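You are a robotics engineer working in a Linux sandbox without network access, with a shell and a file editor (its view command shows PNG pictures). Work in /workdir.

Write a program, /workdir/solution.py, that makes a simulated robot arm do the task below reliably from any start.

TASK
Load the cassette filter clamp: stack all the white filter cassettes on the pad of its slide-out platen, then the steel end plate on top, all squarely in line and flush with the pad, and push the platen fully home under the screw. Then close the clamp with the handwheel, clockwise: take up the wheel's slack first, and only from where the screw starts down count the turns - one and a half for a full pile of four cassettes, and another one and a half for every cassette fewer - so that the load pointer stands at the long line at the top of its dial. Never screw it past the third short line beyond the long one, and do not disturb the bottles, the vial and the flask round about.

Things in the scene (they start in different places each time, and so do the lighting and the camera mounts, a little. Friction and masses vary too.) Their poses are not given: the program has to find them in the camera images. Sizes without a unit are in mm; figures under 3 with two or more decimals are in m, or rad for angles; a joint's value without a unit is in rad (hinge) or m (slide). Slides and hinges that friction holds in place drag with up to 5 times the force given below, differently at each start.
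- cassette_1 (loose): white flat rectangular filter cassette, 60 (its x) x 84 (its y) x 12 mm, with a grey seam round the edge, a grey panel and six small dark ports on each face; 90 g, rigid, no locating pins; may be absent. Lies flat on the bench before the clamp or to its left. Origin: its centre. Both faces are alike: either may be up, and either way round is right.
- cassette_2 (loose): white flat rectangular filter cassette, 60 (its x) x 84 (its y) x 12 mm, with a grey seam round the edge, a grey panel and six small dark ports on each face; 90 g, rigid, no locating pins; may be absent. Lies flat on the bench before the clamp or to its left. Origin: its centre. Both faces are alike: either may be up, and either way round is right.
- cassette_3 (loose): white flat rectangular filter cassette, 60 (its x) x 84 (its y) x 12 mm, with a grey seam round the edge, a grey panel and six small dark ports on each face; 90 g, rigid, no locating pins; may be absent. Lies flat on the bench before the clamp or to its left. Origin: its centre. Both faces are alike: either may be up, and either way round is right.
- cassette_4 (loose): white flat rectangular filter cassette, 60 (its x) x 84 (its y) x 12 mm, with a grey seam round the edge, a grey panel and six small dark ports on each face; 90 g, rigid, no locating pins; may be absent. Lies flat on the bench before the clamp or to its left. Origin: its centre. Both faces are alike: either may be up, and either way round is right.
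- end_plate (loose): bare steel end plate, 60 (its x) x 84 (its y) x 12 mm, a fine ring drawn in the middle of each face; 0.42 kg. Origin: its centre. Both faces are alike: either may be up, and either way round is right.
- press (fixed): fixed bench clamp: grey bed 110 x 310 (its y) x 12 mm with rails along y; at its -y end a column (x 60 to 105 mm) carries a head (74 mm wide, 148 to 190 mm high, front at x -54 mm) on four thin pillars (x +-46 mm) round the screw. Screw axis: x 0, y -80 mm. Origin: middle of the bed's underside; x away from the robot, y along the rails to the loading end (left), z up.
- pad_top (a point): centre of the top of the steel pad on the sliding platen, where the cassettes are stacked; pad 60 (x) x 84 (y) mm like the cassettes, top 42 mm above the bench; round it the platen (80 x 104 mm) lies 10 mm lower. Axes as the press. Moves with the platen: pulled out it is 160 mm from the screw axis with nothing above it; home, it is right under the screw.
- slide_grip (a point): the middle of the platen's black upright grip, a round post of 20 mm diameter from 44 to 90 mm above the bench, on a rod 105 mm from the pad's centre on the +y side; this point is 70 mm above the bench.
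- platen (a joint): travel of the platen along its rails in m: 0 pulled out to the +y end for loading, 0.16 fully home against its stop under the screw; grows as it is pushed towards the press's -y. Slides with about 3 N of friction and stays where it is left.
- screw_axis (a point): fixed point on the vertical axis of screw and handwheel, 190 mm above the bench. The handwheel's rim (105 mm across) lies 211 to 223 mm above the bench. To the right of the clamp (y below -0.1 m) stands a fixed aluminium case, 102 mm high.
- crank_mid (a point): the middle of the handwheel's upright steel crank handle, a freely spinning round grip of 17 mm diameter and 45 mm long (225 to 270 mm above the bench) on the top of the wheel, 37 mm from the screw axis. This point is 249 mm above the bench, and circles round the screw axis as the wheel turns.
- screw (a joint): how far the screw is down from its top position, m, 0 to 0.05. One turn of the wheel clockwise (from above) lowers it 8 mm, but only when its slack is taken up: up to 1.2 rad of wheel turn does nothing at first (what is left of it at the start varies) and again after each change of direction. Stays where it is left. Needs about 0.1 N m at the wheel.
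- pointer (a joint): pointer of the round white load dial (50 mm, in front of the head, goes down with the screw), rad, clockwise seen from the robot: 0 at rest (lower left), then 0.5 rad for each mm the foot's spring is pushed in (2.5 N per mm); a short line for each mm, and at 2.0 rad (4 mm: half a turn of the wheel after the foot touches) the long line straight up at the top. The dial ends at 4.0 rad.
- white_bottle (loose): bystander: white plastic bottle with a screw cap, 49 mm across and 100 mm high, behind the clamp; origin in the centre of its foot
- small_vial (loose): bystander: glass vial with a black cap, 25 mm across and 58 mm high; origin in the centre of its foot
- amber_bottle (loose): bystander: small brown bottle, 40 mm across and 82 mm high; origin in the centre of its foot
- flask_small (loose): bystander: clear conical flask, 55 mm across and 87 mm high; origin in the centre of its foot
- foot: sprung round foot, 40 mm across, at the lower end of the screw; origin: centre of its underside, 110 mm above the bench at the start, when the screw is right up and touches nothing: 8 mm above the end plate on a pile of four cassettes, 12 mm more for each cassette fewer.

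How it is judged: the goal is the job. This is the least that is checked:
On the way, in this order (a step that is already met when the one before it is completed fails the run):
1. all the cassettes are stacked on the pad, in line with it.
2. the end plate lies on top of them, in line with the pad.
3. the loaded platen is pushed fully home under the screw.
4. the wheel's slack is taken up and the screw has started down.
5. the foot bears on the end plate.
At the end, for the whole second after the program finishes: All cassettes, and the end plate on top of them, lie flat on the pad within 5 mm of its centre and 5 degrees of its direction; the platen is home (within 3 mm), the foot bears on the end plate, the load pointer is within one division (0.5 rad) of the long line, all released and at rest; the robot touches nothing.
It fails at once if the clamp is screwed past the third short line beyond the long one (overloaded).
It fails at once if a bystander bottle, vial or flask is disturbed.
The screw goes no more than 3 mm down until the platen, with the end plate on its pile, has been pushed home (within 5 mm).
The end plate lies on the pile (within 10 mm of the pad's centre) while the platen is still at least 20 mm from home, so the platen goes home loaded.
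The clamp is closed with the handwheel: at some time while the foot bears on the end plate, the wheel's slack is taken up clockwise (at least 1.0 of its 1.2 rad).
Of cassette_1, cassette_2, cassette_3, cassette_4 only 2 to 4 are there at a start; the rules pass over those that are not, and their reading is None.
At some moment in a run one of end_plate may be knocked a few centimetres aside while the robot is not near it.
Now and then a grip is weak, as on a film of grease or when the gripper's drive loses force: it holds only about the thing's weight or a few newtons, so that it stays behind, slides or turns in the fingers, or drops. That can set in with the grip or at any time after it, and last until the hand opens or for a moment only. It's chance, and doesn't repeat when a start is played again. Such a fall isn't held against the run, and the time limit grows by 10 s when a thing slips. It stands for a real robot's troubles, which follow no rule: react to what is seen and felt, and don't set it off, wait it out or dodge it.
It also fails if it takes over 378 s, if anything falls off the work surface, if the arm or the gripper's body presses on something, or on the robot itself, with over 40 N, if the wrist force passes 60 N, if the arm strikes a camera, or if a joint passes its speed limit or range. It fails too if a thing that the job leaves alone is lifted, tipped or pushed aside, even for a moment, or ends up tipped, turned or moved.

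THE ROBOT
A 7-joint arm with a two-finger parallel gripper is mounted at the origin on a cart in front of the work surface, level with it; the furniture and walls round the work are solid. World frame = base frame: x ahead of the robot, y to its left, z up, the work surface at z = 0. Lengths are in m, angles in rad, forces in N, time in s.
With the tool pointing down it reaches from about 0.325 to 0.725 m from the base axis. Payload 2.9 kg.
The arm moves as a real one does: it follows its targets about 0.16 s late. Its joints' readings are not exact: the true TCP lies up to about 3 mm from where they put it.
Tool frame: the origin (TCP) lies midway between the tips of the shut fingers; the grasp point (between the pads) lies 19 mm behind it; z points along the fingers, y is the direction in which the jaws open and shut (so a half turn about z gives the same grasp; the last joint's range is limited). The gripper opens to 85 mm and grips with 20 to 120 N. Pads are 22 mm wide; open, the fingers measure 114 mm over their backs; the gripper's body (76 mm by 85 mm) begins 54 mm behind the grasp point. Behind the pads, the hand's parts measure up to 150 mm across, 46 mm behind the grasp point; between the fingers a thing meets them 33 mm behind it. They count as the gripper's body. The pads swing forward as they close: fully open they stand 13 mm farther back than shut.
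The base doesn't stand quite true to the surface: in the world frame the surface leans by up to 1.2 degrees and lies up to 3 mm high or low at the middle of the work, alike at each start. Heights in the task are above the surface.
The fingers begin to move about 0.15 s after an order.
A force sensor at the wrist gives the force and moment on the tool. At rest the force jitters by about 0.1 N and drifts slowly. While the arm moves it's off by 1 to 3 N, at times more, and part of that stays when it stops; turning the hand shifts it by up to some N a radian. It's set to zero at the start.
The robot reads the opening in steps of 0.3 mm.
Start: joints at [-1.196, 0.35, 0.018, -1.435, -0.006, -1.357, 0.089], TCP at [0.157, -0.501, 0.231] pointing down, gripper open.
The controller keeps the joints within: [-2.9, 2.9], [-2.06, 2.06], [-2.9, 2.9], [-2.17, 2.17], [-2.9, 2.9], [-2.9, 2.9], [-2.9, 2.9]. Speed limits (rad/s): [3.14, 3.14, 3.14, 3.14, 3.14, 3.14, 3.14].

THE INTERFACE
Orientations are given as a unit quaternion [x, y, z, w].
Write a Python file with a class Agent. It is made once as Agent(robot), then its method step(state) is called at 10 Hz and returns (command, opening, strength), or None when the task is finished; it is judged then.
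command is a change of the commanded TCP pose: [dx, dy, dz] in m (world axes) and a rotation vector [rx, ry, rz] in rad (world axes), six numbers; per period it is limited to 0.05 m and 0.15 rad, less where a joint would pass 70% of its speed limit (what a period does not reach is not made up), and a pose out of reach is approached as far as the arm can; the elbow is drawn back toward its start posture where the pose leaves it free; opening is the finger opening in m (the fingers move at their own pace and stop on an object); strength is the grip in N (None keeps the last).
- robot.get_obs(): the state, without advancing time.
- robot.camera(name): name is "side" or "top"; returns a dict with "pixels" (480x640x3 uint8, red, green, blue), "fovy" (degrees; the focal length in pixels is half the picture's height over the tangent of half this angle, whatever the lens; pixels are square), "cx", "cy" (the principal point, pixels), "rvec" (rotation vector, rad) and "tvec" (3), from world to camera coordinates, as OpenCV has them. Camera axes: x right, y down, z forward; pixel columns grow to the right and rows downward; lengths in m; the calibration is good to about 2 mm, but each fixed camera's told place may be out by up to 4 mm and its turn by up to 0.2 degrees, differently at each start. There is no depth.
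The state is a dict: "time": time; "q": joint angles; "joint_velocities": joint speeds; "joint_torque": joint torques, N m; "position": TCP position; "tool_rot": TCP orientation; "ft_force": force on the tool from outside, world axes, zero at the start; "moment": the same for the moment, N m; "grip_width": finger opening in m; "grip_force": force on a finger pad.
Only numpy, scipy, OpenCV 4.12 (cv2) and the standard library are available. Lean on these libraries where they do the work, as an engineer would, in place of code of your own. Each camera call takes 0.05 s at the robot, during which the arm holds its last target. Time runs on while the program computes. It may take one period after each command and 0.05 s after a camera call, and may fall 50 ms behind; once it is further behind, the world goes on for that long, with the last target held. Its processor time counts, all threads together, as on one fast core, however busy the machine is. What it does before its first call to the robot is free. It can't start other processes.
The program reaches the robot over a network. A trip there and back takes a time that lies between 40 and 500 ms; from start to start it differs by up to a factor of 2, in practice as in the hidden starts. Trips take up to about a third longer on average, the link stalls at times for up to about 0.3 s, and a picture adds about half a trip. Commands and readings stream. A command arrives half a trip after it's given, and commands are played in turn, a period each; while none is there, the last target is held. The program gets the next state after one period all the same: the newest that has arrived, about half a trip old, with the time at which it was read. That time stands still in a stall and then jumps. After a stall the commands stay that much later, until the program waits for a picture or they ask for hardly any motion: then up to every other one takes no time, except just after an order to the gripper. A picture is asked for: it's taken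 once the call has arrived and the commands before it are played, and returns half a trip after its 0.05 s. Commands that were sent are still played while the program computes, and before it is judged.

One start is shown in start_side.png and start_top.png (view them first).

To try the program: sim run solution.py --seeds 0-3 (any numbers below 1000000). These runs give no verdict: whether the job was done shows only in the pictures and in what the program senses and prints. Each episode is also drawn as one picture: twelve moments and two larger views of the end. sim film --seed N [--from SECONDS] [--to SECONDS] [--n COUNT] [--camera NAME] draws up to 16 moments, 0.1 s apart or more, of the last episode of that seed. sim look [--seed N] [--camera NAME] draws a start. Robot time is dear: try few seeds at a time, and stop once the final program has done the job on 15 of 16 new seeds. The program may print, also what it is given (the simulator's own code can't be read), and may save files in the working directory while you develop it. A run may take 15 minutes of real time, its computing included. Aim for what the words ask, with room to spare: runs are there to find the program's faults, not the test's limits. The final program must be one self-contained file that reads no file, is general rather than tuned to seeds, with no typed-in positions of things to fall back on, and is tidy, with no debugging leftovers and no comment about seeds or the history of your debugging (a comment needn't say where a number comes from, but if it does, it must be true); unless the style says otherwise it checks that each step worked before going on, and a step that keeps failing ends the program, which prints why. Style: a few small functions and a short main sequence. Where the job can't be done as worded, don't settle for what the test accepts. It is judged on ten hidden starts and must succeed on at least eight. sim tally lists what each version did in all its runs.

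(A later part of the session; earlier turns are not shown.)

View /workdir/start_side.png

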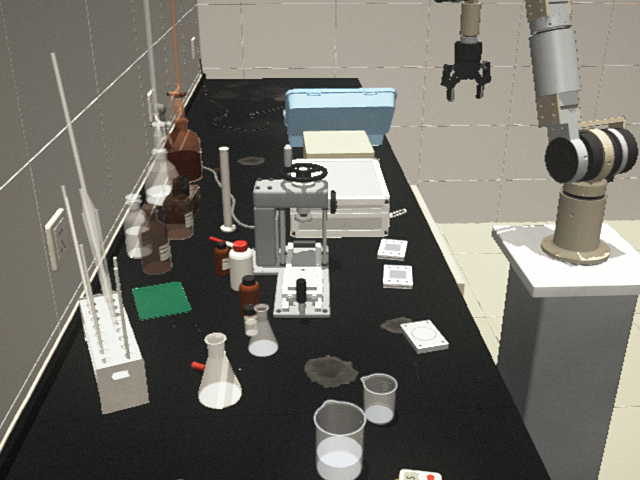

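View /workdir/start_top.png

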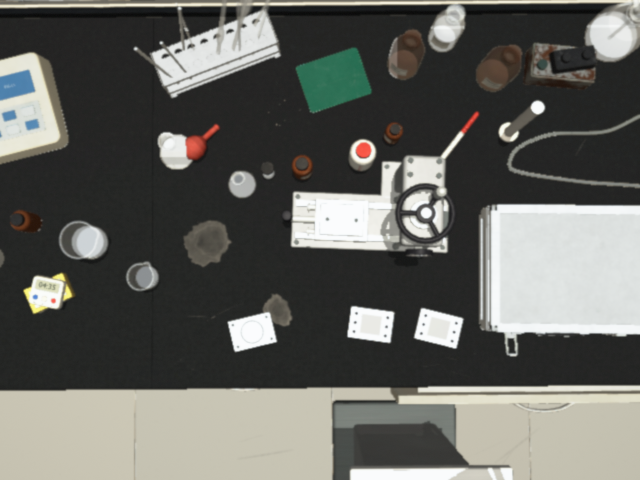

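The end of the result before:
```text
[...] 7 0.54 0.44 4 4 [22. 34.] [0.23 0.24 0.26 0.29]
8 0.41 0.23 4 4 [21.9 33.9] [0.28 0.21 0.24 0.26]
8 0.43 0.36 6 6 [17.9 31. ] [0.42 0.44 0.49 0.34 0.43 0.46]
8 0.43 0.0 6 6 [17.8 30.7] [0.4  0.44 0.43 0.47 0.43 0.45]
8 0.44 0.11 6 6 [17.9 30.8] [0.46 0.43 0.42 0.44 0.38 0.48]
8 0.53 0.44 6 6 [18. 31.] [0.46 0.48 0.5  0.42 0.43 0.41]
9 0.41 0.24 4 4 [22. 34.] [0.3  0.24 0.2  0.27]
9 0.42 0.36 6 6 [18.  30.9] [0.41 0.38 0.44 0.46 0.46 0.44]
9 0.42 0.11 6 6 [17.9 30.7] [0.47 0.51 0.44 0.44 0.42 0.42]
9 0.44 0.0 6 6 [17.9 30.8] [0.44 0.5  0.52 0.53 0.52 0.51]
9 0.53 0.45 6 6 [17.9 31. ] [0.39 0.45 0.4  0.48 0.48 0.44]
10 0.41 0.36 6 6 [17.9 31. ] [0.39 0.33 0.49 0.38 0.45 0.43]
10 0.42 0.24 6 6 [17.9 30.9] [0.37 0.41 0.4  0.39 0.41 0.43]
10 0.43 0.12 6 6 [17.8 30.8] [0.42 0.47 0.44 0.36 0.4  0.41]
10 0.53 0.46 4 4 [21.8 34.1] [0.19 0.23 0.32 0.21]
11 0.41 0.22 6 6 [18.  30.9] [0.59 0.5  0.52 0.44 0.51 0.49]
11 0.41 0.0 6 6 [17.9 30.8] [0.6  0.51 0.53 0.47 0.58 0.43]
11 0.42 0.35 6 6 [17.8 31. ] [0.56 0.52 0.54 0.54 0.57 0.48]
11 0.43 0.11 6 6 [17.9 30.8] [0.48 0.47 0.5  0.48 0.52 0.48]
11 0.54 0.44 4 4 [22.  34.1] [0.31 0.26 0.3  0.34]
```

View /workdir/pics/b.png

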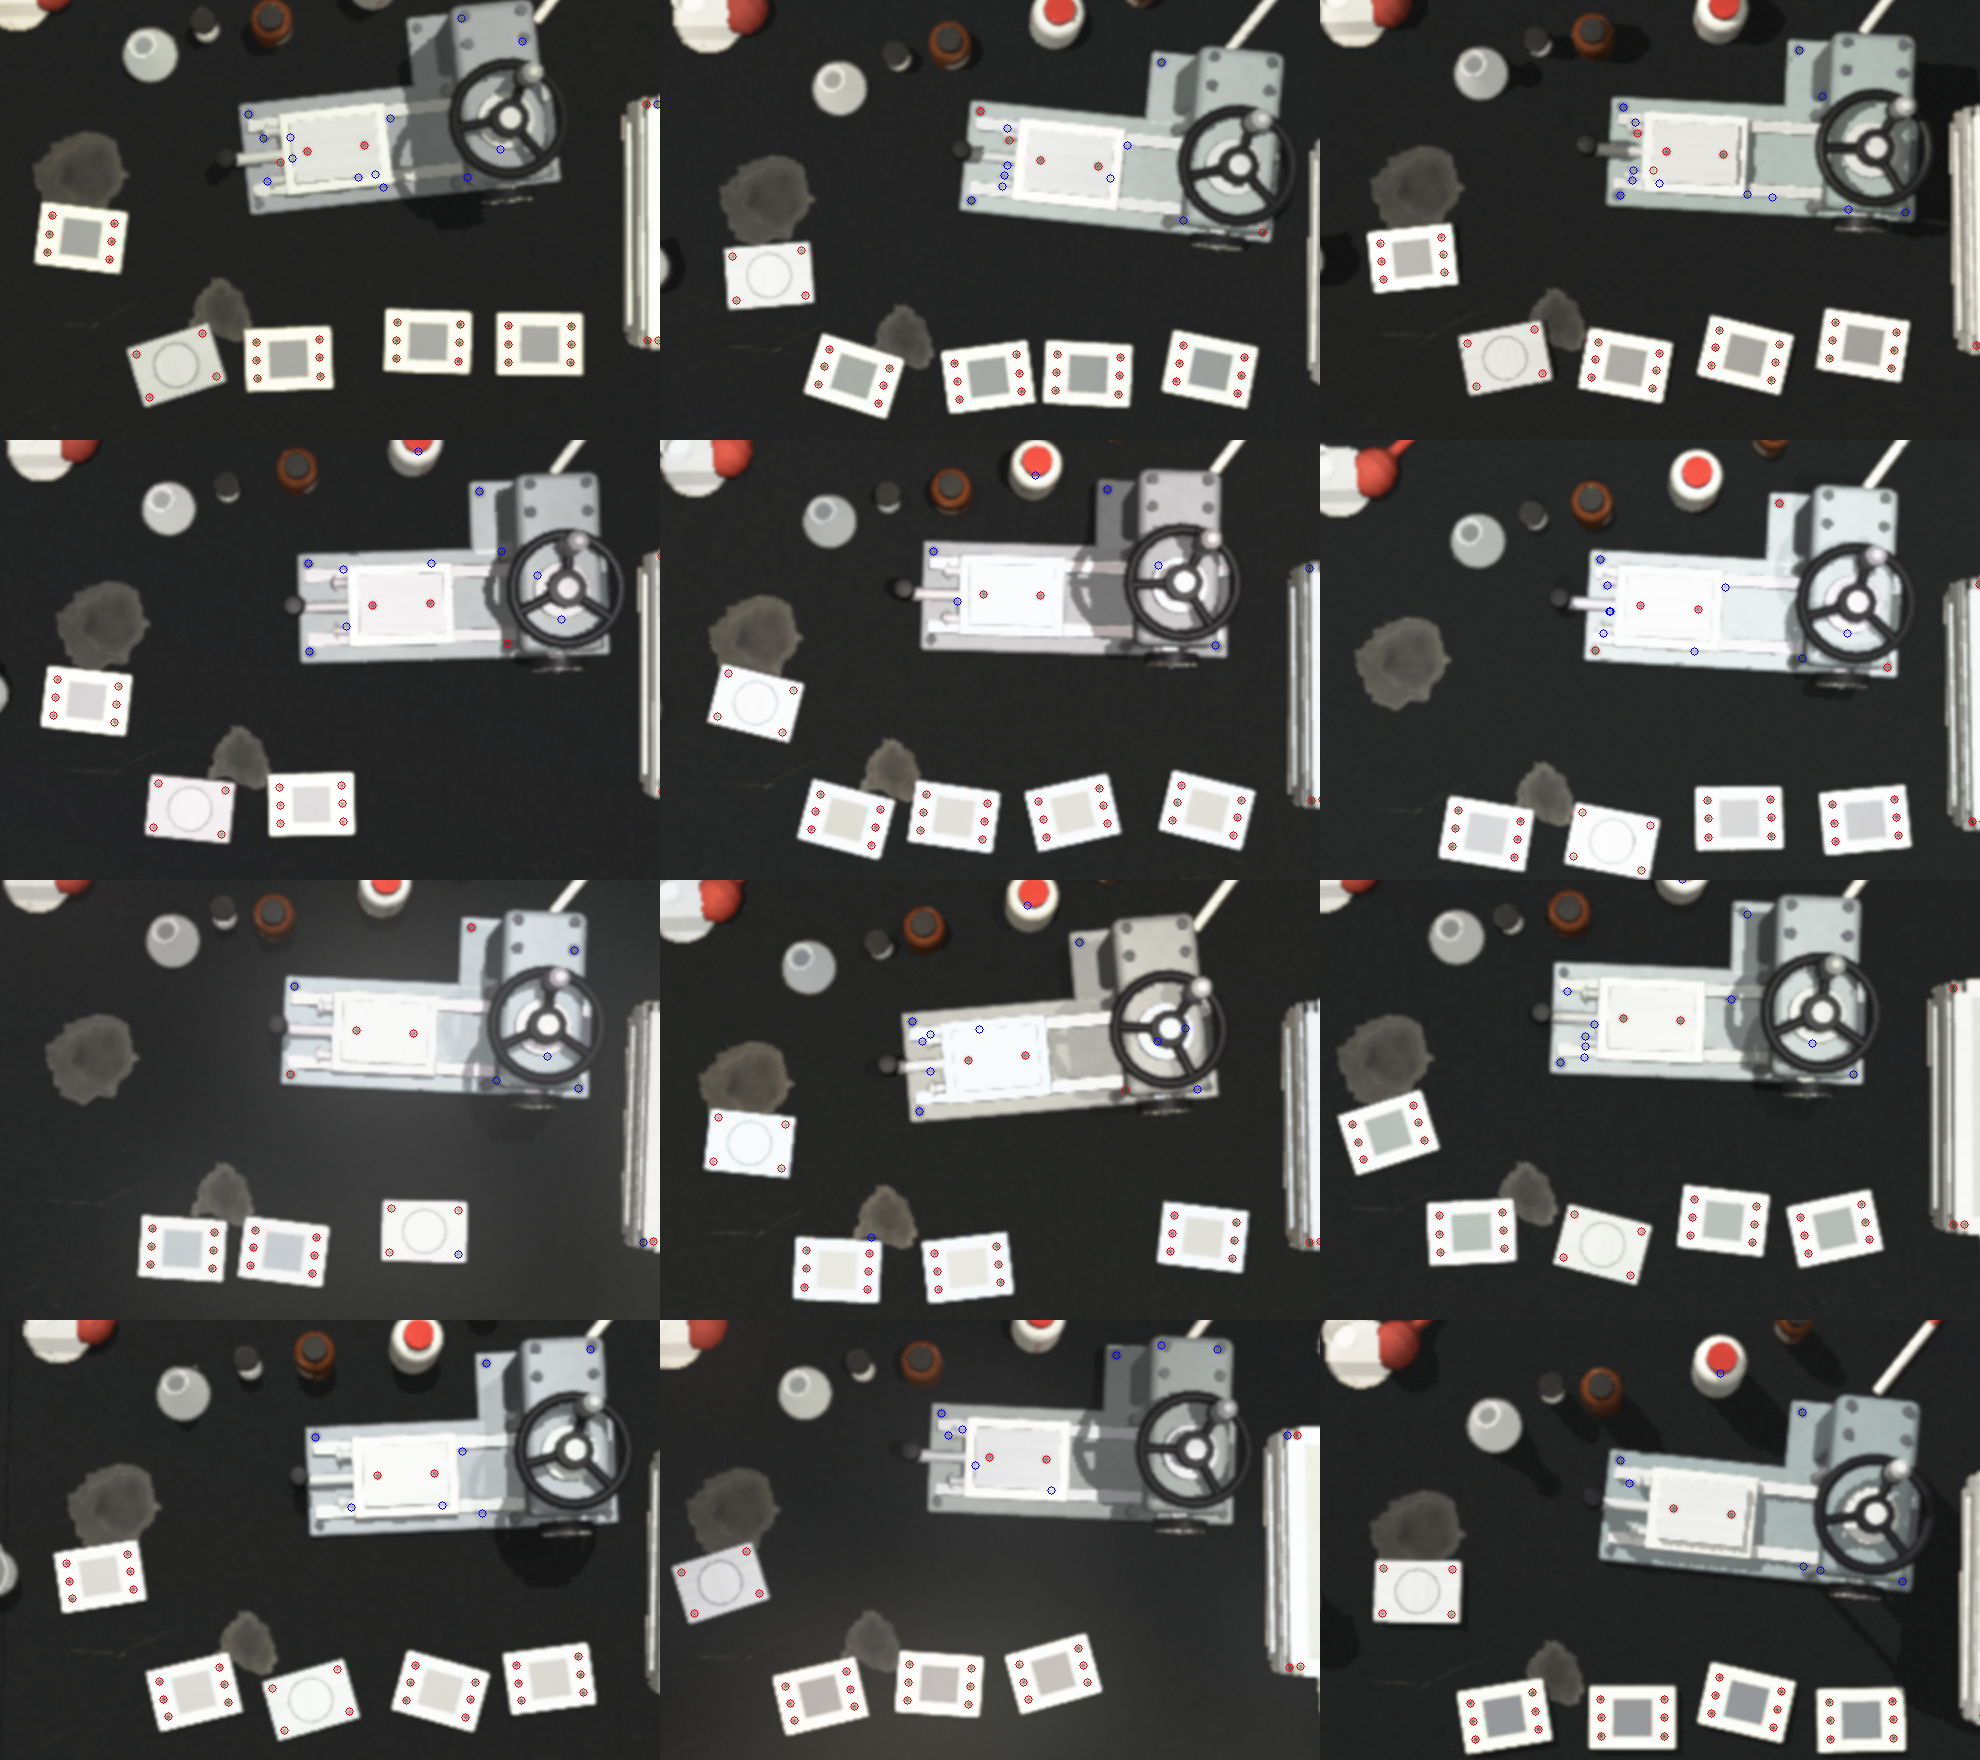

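```bash
cd /workdir; cat > e1.py <<'E'
import numpy as np, pickle
from scipy.spatial.transform import Rotation as Rot
def down(y): return Rot.from_euler('z',y)*Rot.from_euler('x',np.pi)
class Agent:
    def __init__(s, robot):
        s.r=robot;s.g=s.main();s.log=[];s.w=.085;s.tag=''
    def step(s,st):
        s.st=st
        if not s.log: s.p=st['position'].copy();s.R=Rot.from_quat(st['tool_rot'])
        s.log.append(dict(st,cp=s.p.copy(),cR=s.R.as_quat(),tag=s.tag))
        try: return next(s.g)
        except StopIteration:
            pickle.dump(s.log,open('/workdir/data/e1.pkl','wb'))
    def cmd(s,p,R):
        c=np.r_[p-s.p,(R*s.R.inv()).as_rotvec()];s.p,s.R=np.array(p),R;return c,s.w,60
    def wait(s,n):
        for _ in range(n): yield s.cmd(s.p,s.R)
    def move(s,p,R,v=.25):
        p=np.array(p);p0,R0=s.p,s.R;rv=(R*R0.inv()).as_rotvec()
        n=int(max(np.linalg.norm(p-p0)/v,np.linalg.norm(rv)/.9)*15)+3
        for k in range(1,n+1):
            a=k/n;a=a*a*(3-2*a);yield s.cmd(p0+a*(p-p0),Rot.from_rotvec(a*rv)*R0)
    def main(s):
        s.w=0;R=down(np.pi/2)
        yield from s.move([.42,-.2,.3],down(0.3))
        yield from s.move([.45,.0,.25],R)
        for x,y in((.5,.0),(.35,.17),(.5,.25),(.46,.45),(.60,.36)):
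            s.tag='move'
            yield from s.move([x,y,.13],R);yield from s.move([x,y,.016],R);yield from s.wait(8)
            f0=s.st['ft_force'];s.tag='touch'
            print((s.st['position']-s.p).round(4),(Rot.from_quat(s.st['tool_rot'])*R.inv()).as_rotvec().round(4),f0.round(1),s.st['q'].round(2))
            while s.st['ft_force'][2]-f0[2]<3: yield s.cmd(s.p-[0,0,.0004],R)
            s.tag='hold'
            yield from s.wait(10)
            print('  touch',s.st['position'].round(4),(s.st['position']-s.p).round(4),(s.st['ft_force']-f0).round(1))
            s.tag='up'
            yield from s.move([x,y,.13],R)
        yield from s.move([.35,.1,.25],R)
        yield from s.move([.33,-.2,.25],R);yield from s.wait(5)
        pickle.dump({n:s.r.camera(n) for n in('top','side')},open('/workdir/data/e1img.pkl','wb'))
E
sim run e1.py --seeds 0; python3 -c "
import pickle,numpy as np,cv2
np.set_printoptions(suppress=True,precision=2,linewidth=200)
L=pickle.load(open('data/e1.pkl','rb'))
for i,l in enumerate(L[:200]): print(i,l['tag'],round(l['time'],2),l['cp']*1e3,(l['position']-l['cp'])*1e3,l['ft_force'],l['moment'],round(l['grip_width'],4))
d=pickle.load(open('data/e1img.pkl','rb'));cv2.imwrite('pics/a.png',np.hstack([d[n]['pixels'] for n in d])[...,::-1])
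"
```

View /workdir/pics/a.png

```text
seed 0: stopped at 7.00 s: the arm or the gripper's body pressed on something with over 40 N (gripper body on screw_c1) (7.0 s)
  peaks (forces smoothed over 0.04 s; joint_speed as a share of its limit): {'wrist_N': 44.83, 'joint_speed': 0.16}
seed 0 drawn, picture: /workdir/pics/film_13_0.png
1 run
Traceback (most recent call last):
  File "<string>", line 4, in <module>
    L=pickle.load(open('data/e1.pkl','rb'))
                  ~~~~^^^^^^^^^^^^^^^^^^^^
FileNotFoundError: [Errno 2] No such file or directory: 'data/e1.pkl'
```

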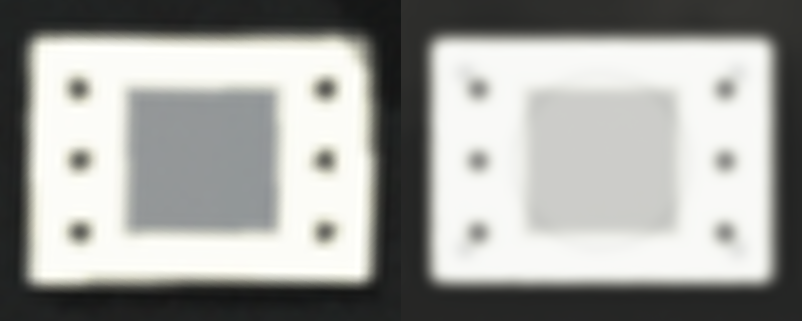

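```bash
cd /workdir; sed -i 's/((.5,.0),(.35,.17),(.5,.25),(.46,.45),(.60,.36))/((.355,-.02),(.35,.17),(.5,.18),(.46,.45),(.56,.34))/' e1.py
sim run e1.py --seeds 0; python3 -c "
import pickle,numpy as np,cv2
np.set_printoptions(suppress=True,precision=2,linewidth=200)
L=pickle.load(open('data/e1.pkl','rb'))
for i,l in enumerate(L[:160]): print(i,l['tag'],round(l['time'],2),l['cp']*1e3,(l['position']-l['cp'])*1e3,l['ft_force'],l['moment'],round(l['grip_width'],4))
d=pickle.load(open('data/e1img.pkl','rb'));cv2.imwrite('pics/a.png',np.hstack([d[n]['pixels'] for n in d])[...,::-1])
"
```

View /workdir/pics/a.png

```text
seed 0: ran (72.65 s)
  peaks (forces smoothed over 0.04 s; joint_speed as a share of its limit): {'wrist_N': 41.16, 'joint_speed': 0.21}
  printed:
    [-0.0043 -0.0044  0.003 ] [ 0.0084 -0.0061 -0.0052] [ 0.  -0.7 -0.1] [ 0.25  0.32 -0.23 -2.17  0.13 -0.66 -1.63]
      touch [ 0.3509 -0.0244 -0.0107] [-0.0041 -0.0044  0.0045] [-1.3  1.8 25.8]
    [-0.0041 -0.0043  0.0031] [ 0.0084 -0.0063 -0.005 ] [-0.3 -0.7  0.1] [ 0.68  0.35 -0.15 -2.1   0.09 -0.68 -1.09]
      touch [ 0.3458  0.1655 -0.0084] [-0.0042 -0.0045  0.006 ] [-6.6 -0.9 40.6]
    [-0.0045 -0.0037  0.0029] [ 0.0106 -0.0051 -0.0069] [-0.2 -0.5  0. ] [ 0.47  0.59 -0.06 -1.69  0.06 -0.85 -1.19]
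      touch [ 0.4957  0.1756 -0.0065] [-0.0043 -0.0044  0.0051] [-3.3 -0.2 16. ]
    [-0.003  -0.0054  0.0032] [ 0.0079 -0.0069 -0.0068] [-0.3 -0.5 -0.1] [ 0.79  0.77  0.08 -1.34 -0.07 -1.03 -0.68]
      touch [ 0.4557  0.4456 -0.0037] [-0.0043 -0.0044  0.0051] [-1.7 -1.6 11.1]
    [-0.0043 -0.0043  0.0032] [ 0.0084 -0.0061 -0.0051] [-0.2 -0.4  0.2] [ 0.57  0.8   0.07 -1.28 -0.05 -1.05 -0.92]
      touch [ 0.5556  0.3356 -0.0038] [-0.0044 -0.0044  0.005 ] [-2.  -1.4 10.5]
seed 0 drawn, picture: /workdir/pics/film_14_0.png
1 run
0  0.0 [ 161.38 -496.55  228.34] [0. 0. 0.] [0. 0. 0.] [-0.   -0.   -0.01] 0.0855
1  0.03 [ 162.28 -495.52  228.59] [-0.74 -0.99 -0.25] [ 0.02 -0.24  0.2 ] [-0.02  0.01  0.01] 0.0855
2  0.13 [ 164.9  -492.51  229.32] [-3.48 -4.04 -0.93] [-0.07 -0.31  0.07] [-0.02  0.01  0.01] 0.0855
3  0.23 [ 169.11 -487.69  230.48] [-7.57 -8.85 -1.72] [-0.09 -0.07 -0.18] [-0. -0. -0.] 0.0855
4  0.32 [ 174.78 -481.18  232.05] [-13.28 -15.39  -2.  ] [ 0.01 -0.24  0.11] [-0.01 -0.01 -0.02] 0.0742
5  0.43 [ 181.79 -473.14  234.  ] [-19.74 -22.53  -1.08] [-0.39 -0.44  0.26] [-0.01  0.02 -0.01] 0.0579
6  0.54 [ 190.01 -463.72  236.27] [-24.92 -27.59  -2.35] [-0.52 -0.25 -0.78] [-0.01  0.01 -0.01] 0.0413
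7  0.62 [ 199.31 -453.06  238.85] [-30.38 -33.8   -3.94] [-0.5  -0.03 -0.36] [-0.01  0.01  0.  ] 0.0294
8  0.71 [ 209.56 -441.3   241.69] [-34.6  -39.05  -5.21] [-0.95 -0.39  0.07] [0.   0.01 0.  ] 0.0149
9  0.83 [ 220.64 -428.59  244.76] [-35.66 -40.75  -5.59] [-0.96 -0.42  0.22] [ 0.01  0.01 -0.01] 0.0
10  0.93 [ 232.42 -415.08  248.03] [-38.95 -45.06  -6.53] [-0.22 -0.37 -0.77] [-0.    0.    0.01] 0.0
11  1.03 [ 244.78 -400.92  251.45] [-40.11 -47.36  -6.95] [-0.    0.43  0.49] [-0.  0.  0.] 0.0
12  1.12 [ 257.58 -386.24  255.  ] [-43.78 -51.78  -7.98] [-0.71  0.41 -0.21] [-0.    0.01  0.  ] 0.0
13  1.22 [ 270.69 -371.2   258.63] [-45.37 -53.68  -8.37] [ 0.58  0.19 -0.72] [-0.  0.  0.] 0.0
14  1.33 [ 284.   -355.94  262.32] [-44.41 -52.69  -8.08] [-1.13  0.13 -0.34] [0.   0.01 0.  ] 0.0
15  1.44 [ 297.37 -340.61  266.02] [-44.   -52.28  -7.92] [-0.11 -0.84 -0.21] [0.02 0.01 0.02] 0.0
16  1.52 [ 310.68 -325.35  269.71] [-47.53 -56.35  -8.88] [ 0.08  0.67 -0.19] [0.   0.01 0.01] 0.0
17  1.63 [ 323.8  -310.31  273.34] [-45.27 -53.71  -8.21] [-0.09 -0.08  0.69] [ 0.01  0.01 -0.  ] 0.0
18  1.74 [ 336.6  -295.63  276.89] [-43.62 -51.83  -7.74] [ 0.07  0.25 -0.02] [ 0.02 -0.   -0.01] 0.0
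19  1.83 [ 348.95 -281.47  280.31] [-43.84 -52.03  -7.78] [-0.31  0.25 -0.07] [0.01 0.02 0.  ] 0.0
20  1.93 [ 360.73 -267.96  283.58] [-44.12 -52.19  -7.85] [ 0.55  0.1  -0.05] [ 0.  0. -0.] 0.0
21  2.03 [ 371.81 -255.25  286.65] [-42.31 -48.67  -8.12] [0.52 0.41 0.04] [0.03 0.01 0.02] 0.0
22  2.1 [ 382.07 -243.49  289.49] [-45.32 -50.6   -9.68] [-0.65 -0.12  0.49] [-0.01  0.03 -0.01] 0.0
23  2.21 [ 391.37 -232.83  292.07] [-42.7  -45.68  -9.89] [-1.65 -0.16 -0.11] [0.01 0.01 0.01] 0.0
24  2.31 [ 399.59 -223.41  294.34] [-39.3  -42.4   -8.33] [-0.36  0.5   0.59] [ 0.01 -0.    0.01] 0.0
25  2.44 [ 406.6  -215.37  296.29] [-31.82 -34.83  -4.32] [-0.36  0.48 -0.71] [0.01 0.01 0.02] 0.0
26  2.51 [ 412.27 -208.86  297.86] [-30.99 -34.08  -2.93] [-1.11 -0.61 -0.51] [0.02 0.02 0.02] 0.0
27  2.63 [ 416.48 -204.04  299.02] [-24.26 -26.76  -0.95] [-0.36 -0.32 -0.11] [-0.    0.01 -0.  ] 0.0
28  2.73 [ 419.1  -201.03  299.75] [-19.52 -21.54  -0.26] [-0.02  0.18 -0.9 ] [0.01 0.02 0.01] 0.0
29  2.84 [ 420. -200.  300.] [-13.93 -15.29   0.8 ] [-0.5  -0.42 -0.04] [0.02 0.03 0.02] 0.0
30  2.92 [ 420.15 -198.99  299.75] [ -9.86 -11.44   1.87] [ 0.27 -0.29 -0.26] [0.01 0.01 0.02] 0.0
31  3.02 [ 420.59 -196.06  299.02] [-6.63 -9.97  3.3 ] [-0.25 -0.31  0.23] [0.04 0.   0.  ] 0.0
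32  3.11 [ 421.29 -191.41  297.85] [ -6.22 -13.41   4.75] [ 0.05  0.09 -0.23] [-0.   -0.    0.01] 0.0
33  3.24 [ 422.22 -185.19  296.3 ] [ -6.66 -18.09   6.26] [-0.41 -0.57 -0.09] [0.   0.02 0.01] 0.0
34  3.34 [ 423.36 -177.58  294.39] [ -7.19 -23.45   8.15] [-0.58 -0.74 -0.34] [ 0.01  0.03 -0.  ] 0.0
35  3.44 [ 424.69 -168.75  292.19] [ -6.83 -28.79  10.01] [-0.53 -0.61  0.72] [-0.01  0.01  0.  ] 0.0
36  3.53 [ 426.17 -158.88  289.72] [ -7.43 -33.22   9.41] [-0.05 -0.32 -1.1 ] [-0.01  0.02  0.  ] 0.0
37  3.62 [ 427.78 -148.15  287.04] [ -8.36 -37.65  10.26] [-0.81 -0.76 -0.82] [-0.01  0.02  0.01] 0.0
38  3.74 [ 429.49 -136.72  284.18] [ -8.48 -38.56  10.62] [-0.7  -0.67 -0.23] [-0.01  0.03  0.01] 0.0
39  3.83 [ 431.28 -124.77  281.19] [ -9.14 -42.11  11.45] [-0.08 -0.7   0.29] [-0.01  0.02 -0.  ] 0.0
40  3.94 [ 433.13 -112.47  278.12] [ -9.7  -43.92  11.73] [-0.85 -0.06 -0.73] [-0.01  0.03  0.01] 0.0
41  4.01 [ 435. -100.  275.] [-10.61 -49.43  13.02] [-0.58 -0.09 -0.13] [-0.    0.02  0.02] 0.0
42  4.14 [436.87 -87.53 271.88] [-10.03 -46.3   12.28] [-0.44 -1.49 -0.37] [0.01 0.02 0.01] 0.0
43  4.23 [438.72 -75.23 268.81] [-10.14 -47.46  12.58] [-0.43 -1.36  0.29] [-0.02  0.01 -0.  ] 0.0
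44  4.33 [440.51 -63.28 265.82] [-10.15 -48.11  12.77] [-1.04 -0.52 -0.02] [-0.02  0.02  0.02] 0.0
45  4.41 [442.22 -51.85 262.96] [-10.27 -49.19  13.06] [-1.06  0.12  0.02] [-0.01  0.02  0.02] 0.0
46  4.54 [443.83 -41.12 260.28] [ -9.34 -43.54  11.67] [ 0.06  0.07 -0.45] [-0.01 -0.    0.01] 0.0
47  4.64 [445.31 -31.25 257.81] [ -8.98 -41.47  11.22] [ 0.21 -0.68 -0.34] [-0.03  0.03  0.01] 0.0
48  4.73 [446.64 -22.42 255.61] [ -8.73 -39.67  11.19] [ 0.03 -1.07  0.36] [-0.03  0.03  0.01] 0.0
49  4.84 [447.78 -14.81 253.7 ] [ -8.13 -35.41  10.94] [-0.39 -0.92 -0.08] [-0.02  0.02  0.01] 0.0
50  4.94 [448.71  -8.59 252.15] [ -7.65 -31.49  10.96] [ 0.11 -0.51  0.31] [-0.01  0.04  0.01] 0.0
51  5.03 [449.41  -3.94 250.98] [ -7.21 -28.41  10.92] [-0.03 -0.8  -0.15] [-0.02 -0.   -0.01] 0.0
52  5.14 [449.85  -1.01 250.25] [ -6.2  -21.41   9.46] [-1.27 -1.28 -1.27] [-0.03  0.    0.02] 0.0
53  5.23 [450.   0. 250.] [ -5.37 -15.27   7.72] [ 0.1  -0.98 -0.1 ] [0.   0.   0.01] 0.0
54 move 5.34 [448.13  -0.39 247.64] [-2.92 -9.24  7.94] [-0.28 -0.55 -0.1 ] [-0.01  0.02  0.01] 0.0
55 move 5.43 [442.96  -1.48 241.11] [ 2.51 -5.44 13.2 ] [-0.23 -0.8  -0.11] [-0.02  0.    0.03] 0.0
56 move 5.53 [435.16  -3.12 231.25] [10.39 -2.52 21.87] [ 0.06 -0.89  0.17] [-0.03 -0.01  0.01] 0.0
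57 move 5.64 [425.37  -5.19 218.89] [18.5  -0.5  30.38] [-0.45 -0.73  0.41] [-0.02 -0.    0.  ] 0.0
58 move 5.72 [414.27  -7.52 204.86] [25.62  1.39 37.89] [ 0.8  -1.22  0.39] [-0.03 -0.01  0.01] 0.0
59 move 5.83 [402.5 -10.  190. ] [29.82  2.42 43.19] [ 0.3  -1.    0.06] [-0.01 -0.02  0.  ] 0.0
60 move 5.94 [390.73 -12.48 175.14] [31.86  2.9  45.82] [ 0.61 -0.75  0.43] [-0.03 -0.   -0.01] 0.0
61 move 6.03 [379.63 -14.81 161.11] [33.38  3.2  47.83] [ 0.09 -0.68  0.29] [-0.02 -0.01 -0.  ] 0.0
62 move 6.13 [369.84 -16.88 148.75] [31.89  2.85 46.05] [-0.68 -1.    0.04] [-0.02  0.01  0.  ] 0.0
63 move 6.23 [362.04 -18.52 138.89] [28.16  2.1  41.54] [-0.86 -1.21  0.08] [-0.03  0.02  0.01] 0.0
64 move 6.32 [356.87 -19.61 132.36] [23.99  1.23 36.51] [-1.   -1.25  0.52] [-0.02  0.02 -0.01] 0.0
65 move 6.41 [355. -20. 130.] [16.43 -0.35 27.23] [-0.52 -0.87 -0.24] [-0.02  0.03  0.01] 0.0
66 move 6.53 [355.   -20.   126.09] [ 6.46 -2.39 18.9 ] [-0.8  -1.46 -0.39] [-0.04  0.01  0.  ] 0.0
67 move 6.63 [355.   -20.   115.61] [ 0.1  -3.65 21.9 ] [-0.61 -0.74 -0.26] [-0.03  0.03  0.01] 0.0
68 move 6.74 [355.   -20.   100.44] [-2.66 -4.19 32.95] [-0.49 -0.71 -0.09] [-0.02  0.02  0.02] 0.0
69 move 6.84 [355.   -20.    82.46] [-2.87 -4.34 46.94] [-0.04 -0.86  0.78] [-0.03  0.01  0.  ] 0.0
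70 move 6.92 [355.   -20.    63.54] [-3.04 -4.33 58.1 ] [-0.76 -0.49  0.93] [-0.01  0.01  0.01] 0.0
71 move 7.04 [355.   -20.    45.56] [-3.1  -4.35 60.25] [-0.24 -1.2   0.66] [-0.03  0.02  0.01] 0.0
72 move 7.12 [355.   -20.    30.39] [-3.03 -4.12 63.06] [-0.47 -0.23  0.7 ] [-0.02  0.02  0.01] 0.0
73 move 7.24 [355.   -20.    19.91] [-3.09 -3.62 51.15] [ 0.1  -0.41 -0.71] [-0.04 -0.01  0.01] 0.0
74 move 7.31 [355. -20.  16.] [-3.24 -3.29 43.27] [-0.06 -0.68 -0.1 ] [-0.03  0.    0.01] 0.0
75 move 7.43 [355. -20.  16.] [-3.5  -3.12 23.93] [-0.3  -0.44 -0.34] [-0.05 -0.01  0.01] 0.0
76 move 7.53 [355. -20.  16.] [-3.67 -3.33 13.84] [-0.02 -0.39 -0.4 ] [-0.03  0.02  0.  ] 0.0
77 move 7.63 [355. -20.  16.] [-3.81 -3.76  7.22] [-0.26 -0.64 -0.48] [-0.02  0.02  0.  ] 0.0
78 move 7.72 [355. -20.  16.] [-3.87 -4.04  4.88] [-0.29 -0.53 -0.37] [-0.02  0.01  0.  ] 0.0
79 move 7.84 [355. -20.  16.] [-3.97 -4.26  3.74] [ 0.02 -0.61 -0.  ] [-0.03  0.01  0.01] 0.0
80 move 7.94 [355. -20.  16.] [-4.07 -4.35  3.36] [-0.04 -0.55  0.03] [-0.02 -0.01  0.01] 0.0
81 move 8.03 [355. -20.  16.] [-4.17 -4.4   3.17] [-0.11 -0.76 -0.03] [-0.04 -0.    0.01] 0.0
82 move 8.13 [355. -20.  16.] [-4.26 -4.4   3.05] [ 0.04 -0.66 -0.12] [-0.02  0.01  0.02] 0.0
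83 touch 8.22 [355.  -20.   15.6] [-4.29 -4.41  3.39] [ 0.   -0.69  0.12] [-0.03  0.   -0.  ] 0.0
84 touch 8.33 [355.  -20.   15.2] [-4.3  -4.42  3.78] [-0.   -0.83  0.06] [-0.02 -0.    0.02] 0.0
85 touch 8.43 [355.  -20.   14.8] [-4.39 -4.4   4.05] [-0.19 -0.8   0.13] [-0.01 -0.01 -0.  ] 0.0
86 touch 8.52 [355.  -20.   14.4] [-4.27 -4.4   4.24] [ 0.02 -0.63  0.07] [-0.03 -0.01  0.01] 0.0
87 touch 8.64 [355. -20.  14.] [-4.31 -4.39  4.19] [-0.19 -0.86  0.01] [-0.02  0.01  0.01] 0.0
88 touch 8.72 [355.  -20.   13.6] [-4.29 -4.4   4.28] [ 0.02 -0.68  0.12] [-0.03  0.    0.  ] 0.0
89 touch 8.84 [355.  -20.   13.2] [-4.27 -4.39  4.22] [-0.15 -0.66  0.03] [-0.03  0.    0.01] 0.0
90 touch 8.9 [355.  -20.   12.8] [-4.26 -4.37  4.4 ] [-0.2  -0.73 -0.03] [-0.03 -0.02  0.  ] 0.0
91 touch 9.03 [355.  -20.   12.4] [-4.23 -4.35  4.28] [-0.22 -0.92  0.28] [-0.02  0.01 -0.  ] 0.0
92 touch 9.14 [355. -20.  12.] [-4.25 -4.4   4.23] [-0.24 -0.76  0.18] [-0.03  0.01  0.02] 0.0
93 touch 9.23 [355.  -20.   11.6] [-4.22 -4.39  4.28] [-0.35 -0.82  0.08] [-0.02  0.02  0.01] 0.0
94 touch 9.31 [355.  -20.   11.2] [-4.2  -4.39  4.38] [-0.27 -0.99  0.16] [-0.04  0.02  0.01] 0.0
95 touch 9.43 [355.  -20.   10.8] [-4.21 -4.38  4.33] [-0.25 -0.78  0.21] [-0.04  0.01  0.01] 0.0
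96 touch 9.52 [355.  -20.   10.4] [-4.18 -4.39  4.37] [-0.26 -0.87 -0.04] [-0.02  0.01  0.  ] 0.0
97 touch 9.62 [355. -20.  10.] [-4.26 -4.39  4.29] [ 0.38 -0.87  0.31] [-0.02 -0.01  0.01] 0.0
98 touch 9.74 [355.  -20.    9.6] [-4.64 -4.43  4.1 ] [-0.36 -1.04  0.1 ] [-0.05 -0.    0.  ] 0.0
99 touch 9.81 [355.  -20.    9.2] [-4.64 -4.39  4.22] [-0.28 -1.16  0.14] [-0.05  0.    0.02] 0.0
100 touch 9.93 [355.  -20.    8.8] [-4.64 -4.43  4.16] [-0.13 -1.03  0.16] [-0.05  0.03  0.  ] 0.0
101 touch 10.03 [355.  -20.    8.4] [-4.62 -4.43  4.13] [-0.28 -0.93  0.03] [-0.03  0.02  0.01] 0.0
102 touch 10.14 [355. -20.   8.] [-4.58 -4.4   4.12] [-0.27 -0.81  0.18] [-0.03  0.02  0.  ] 0.0
103 touch 10.24 [355.  -20.    7.6] [-4.59 -4.41  4.11] [-0.31 -0.9   0.32] [-0.04  0.01  0.  ] 0.0
104 touch 10.34 [355.  -20.    7.2] [-4.58 -4.42  4.14] [-0.2  -1.05  0.14] [-0.04  0.01  0.  ] 0.0
105 touch 10.43 [355.  -20.    6.8] [-4.56 -4.41  4.16] [-0.13 -0.97  0.17] [-0.03  0.01  0.  ] 0.0
106 touch 10.52 [355.  -20.    6.4] [-4.55 -4.39  4.23] [-0.22 -0.83  0.14] [-0.03  0.02  0.  ] 0.0
107 touch 10.63 [355. -20.   6.] [-4.56 -4.41  4.15] [-0.1  -1.01  0.27] [-0.04 -0.01  0.01] 0.0
108 touch 10.74 [355.  -20.    5.6] [-4.56 -4.4   4.14] [-0.12 -0.97  0.28] [-0.03  0.02  0.02] 0.0
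109 touch 10.83 [355.  -20.    5.2] [-4.54 -4.42  4.18] [-0.29 -0.9   0.24] [-0.02  0.01  0.01] 0.0
110 touch 10.94 [355.  -20.    4.8] [-4.52 -4.4   4.16] [-0.17 -0.86  0.16] [-0.02  0.01  0.02] 0.0
111 touch 11.03 [355.  -20.    4.4] [-4.5  -4.39  4.18] [-0.19 -0.87  0.17] [-0.02  0.01  0.01] 0.0
112 touch 11.13 [355. -20.   4.] [-4.49 -4.42  4.19] [-0.26 -1.    0.05] [-0.02  0.01  0.01] 0.0
113 touch 11.24 [355.  -20.    3.6] [-4.48 -4.4   4.15] [-0.32 -0.78 -0.12] [-0.03  0.01  0.02] 0.0
114 touch 11.34 [355.  -20.    3.2] [-4.47 -4.42  4.17] [-0.45 -0.75 -0.17] [-0.02  0.01  0.01] 0.0
115 touch 11.43 [355.  -20.    2.8] [-4.43 -4.42  4.24] [-0.34 -0.96 -0.2 ] [-0.04  0.02  0.  ] 0.0
116 touch 11.51 [355.  -20.    2.4] [-4.48 -4.39  4.29] [-0.36 -0.79 -0.23] [-0.01  0.01  0.  ] 0.0
117 touch 11.62 [355. -20.   2.] [-4.46 -4.41  4.27] [-0.47 -0.78 -0.05] [-0.03  0.01  0.01] 0.0
118 touch 11.73 [355.  -20.    1.6] [-4.44 -4.41  4.21] [-0.08 -0.84  0.01] [-0.04  0.02  0.02] 0.0
119 touch 11.82 [355.  -20.    1.2] [-4.45 -4.38  4.26] [-0.23 -0.86 -0.08] [-0.03 -0.01  0.01] 0.0
120 touch 11.94 [355.  -20.    0.8] [-4.44 -4.4   4.17] [ 0.01 -0.66 -0.07] [-0.02 -0.    0.02] 0.0
121 touch 12.03 [355.  -20.    0.4] [-4.44 -4.41  4.2 ] [-0.1  -0.95 -0.21] [-0.03 -0.01  0.01] 0.0
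122 touch 12.13 [355. -20.   0.] [-4.41 -4.4   4.23] [-0.12 -0.81 -0.18] [-0.02  0.    0.02] 0.0
123 touch 12.22 [355.  -20.   -0.4] [-4.4  -4.39  4.28] [-0.19 -0.74 -0.07] [-0.03 -0.    0.01] 0.0
124 touch 12.33 [355.  -20.   -0.8] [-4.37 -4.39  4.23] [-0.13 -0.54  0.12] [-0.01  0.01  0.01] 0.0
125 touch 12.43 [355.  -20.   -1.2] [-4.4  -4.4   4.26] [-0.28 -0.53 -0.14] [-0.03  0.    0.01] 0.0
126 touch 12.54 [355.  -20.   -1.6] [-4.38 -4.38  4.2 ] [-0.13 -0.62  0.02] [-0.03  0.01  0.  ] 0.0
127 touch 12.63 [355. -20.  -2.] [-4.36 -4.38  4.24] [-0.24 -0.55  0.18] [-0.02  0.01  0.  ] 0.0
128 touch 12.74 [355.  -20.   -2.4] [-4.32 -4.39  4.21] [-0.12 -0.68  0.14] [-0.02  0.01  0.01] 0.0
129 touch 12.82 [355.  -20.   -2.8] [-4.35 -4.39  4.31] [-0.09 -0.61 -0.08] [-0.03 -0.    0.  ] 0.0
130 touch 12.92 [355.  -20.   -3.2] [-4.31 -4.37  4.31] [-0.11 -0.76  0.01] [-0.01  0.01  0.01] 0.0
131 touch 13.03 [355.  -20.   -3.6] [-4.33 -4.4   4.25] [-0.   -0.78  0.17] [-0.02 -0.01  0.  ] 0.0
132 touch 13.12 [355. -20.  -4.] [-4.32 -4.37  4.28] [-0.04 -0.75  0.25] [-0.03  0.02  0.  ] 0.0
133 touch 13.22 [355.  -20.   -4.4] [-4.31 -4.39  4.29] [-0.13 -0.89  0.15] [-0.02  0.    0.01] 0.0
134 touch 13.33 [355.  -20.   -4.8] [-4.28 -4.39  4.26] [-0.25 -0.85  0.06] [-0.02  0.02  0.01] 0.0
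135 touch 13.43 [355.  -20.   -5.2] [-4.29 -4.38  4.26] [-0.47 -0.69  0.24] [-0.03  0.01  0.01] 0.0
136 touch 13.54 [355.  -20.   -5.6] [-4.28 -4.38  4.22] [-0.46 -0.64  0.12] [-0.04  0.02  0.02] 0.0
137 touch 13.64 [355. -20.  -6.] [-4.29 -4.37  4.22] [-0.36 -0.92 -0.05] [-0.02 -0.    0.01] 0.0
138 touch 13.74 [355.  -20.   -6.4] [-4.28 -4.4   4.23] [-0.24 -0.85  0.1 ] [-0.02  0.02  0.01] 0.0
139 touch 13.84 [355.  -20.   -6.8] [-4.24 -4.38  4.24] [-0.29 -0.87  0.06] [-0.04  0.    0.01] 0.0
140 touch 13.91 [355.  -20.   -7.2] [-4.23 -4.38  4.37] [-0.32 -0.75  0.26] [-0.03  0.02 -0.01] 0.0
141 touch 14.02 [355.  -20.   -7.6] [-4.24 -4.38  4.34] [-0.39 -0.68  0.22] [-0.01  0.01  0.01] 0.0
142 touch 14.12 [355. -20.  -8.] [-4.23 -4.4   4.31] [-0.37 -0.59  0.12] [-0.01  0.01  0.01] 0.0
143 touch 14.22 [355.  -20.   -8.4] [-4.23 -4.36  4.3 ] [-0.32 -0.53  0.13] [-0.02  0.01 -0.01] 0.0
144 touch 14.33 [355.  -20.   -8.8] [-4.2  -4.38  4.29] [-0.36 -0.68  0.18] [-0.02  0.01 -0.  ] 0.0
145 touch 14.44 [355.  -20.   -9.2] [-4.21 -4.4   4.24] [-0.29 -0.73  0.01] [-0.04  0.01  0.01] 0.0
146 touch 14.53 [355.  -20.   -9.6] [-4.18 -4.41  4.34] [-0.36 -0.78  0.28] [-0.03  0.03  0.02] 0.0
147 touch 14.62 [355. -20. -10.] [-4.2  -4.34  4.35] [-0.33 -0.92  0.12] [-0.03  0.01  0.02] 0.0
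148 touch 14.74 [355.  -20.  -10.4] [-4.18 -4.4   4.27] [-0.34 -0.86 -0.11] [-0.03  0.01  0.  ] 0.0
149 touch 14.83 [355.  -20.  -10.8] [-4.16 -4.38  4.3 ] [-0.44 -0.83 -0.04] [-0.04  0.02  0.01] 0.0
150 touch 14.9 [355.  -20.  -11.2] [-4.19 -4.39  4.41] [-0.37 -0.93  0.02] [-0.02  0.03  0.01] 0.0
151 touch 15.04 [355.  -20.  -11.6] [-4.16 -4.38  4.26] [-0.42 -0.82 -0.02] [-0.02  0.    0.02] 0.0
152 touch 15.13 [355. -20. -12.] [-4.16 -4.38  4.31] [-0.49 -0.76  0.14] [-0.01  0.01  0.02] 0.0
153 touch 15.24 [355.  -20.  -12.4] [-4.13 -4.38  4.28] [-0.2  -0.77  0.1 ] [-0.03  0.    0.01] 0.0
154 touch 15.3 [355.  -20.  -12.8] [-4.12 -4.38  4.44] [-0.3  -0.94  0.09] [-0.03  0.01  0.02] 0.0
155 touch 15.44 [355.  -20.  -13.2] [-4.13 -4.39  4.27] [-0.36 -0.94  0.11] [-0.03  0.    0.02] 0.0
156 touch 15.53 [355.  -20.  -13.6] [-4.1  -4.38  4.36] [-0.48 -0.98 -0.02] [-0.04  0.01  0.01] 0.0
157 touch 15.63 [355. -20. -14.] [-4.1  -4.37  4.32] [-0.12 -0.96  0.01] [-0.03 -0.    0.01] 0.0
158 touch 15.73 [355.  -20.  -14.4] [-4.09 -4.4   4.32] [ 0.03 -0.8   0.08] [-0.03  0.    0.01] 0.0
159 touch 15.84 [355.  -20.  -14.8] [-4.08 -4.38  4.31] [-0.34 -0.6   1.73] [0.03 0.03 0.02] -0.0
```

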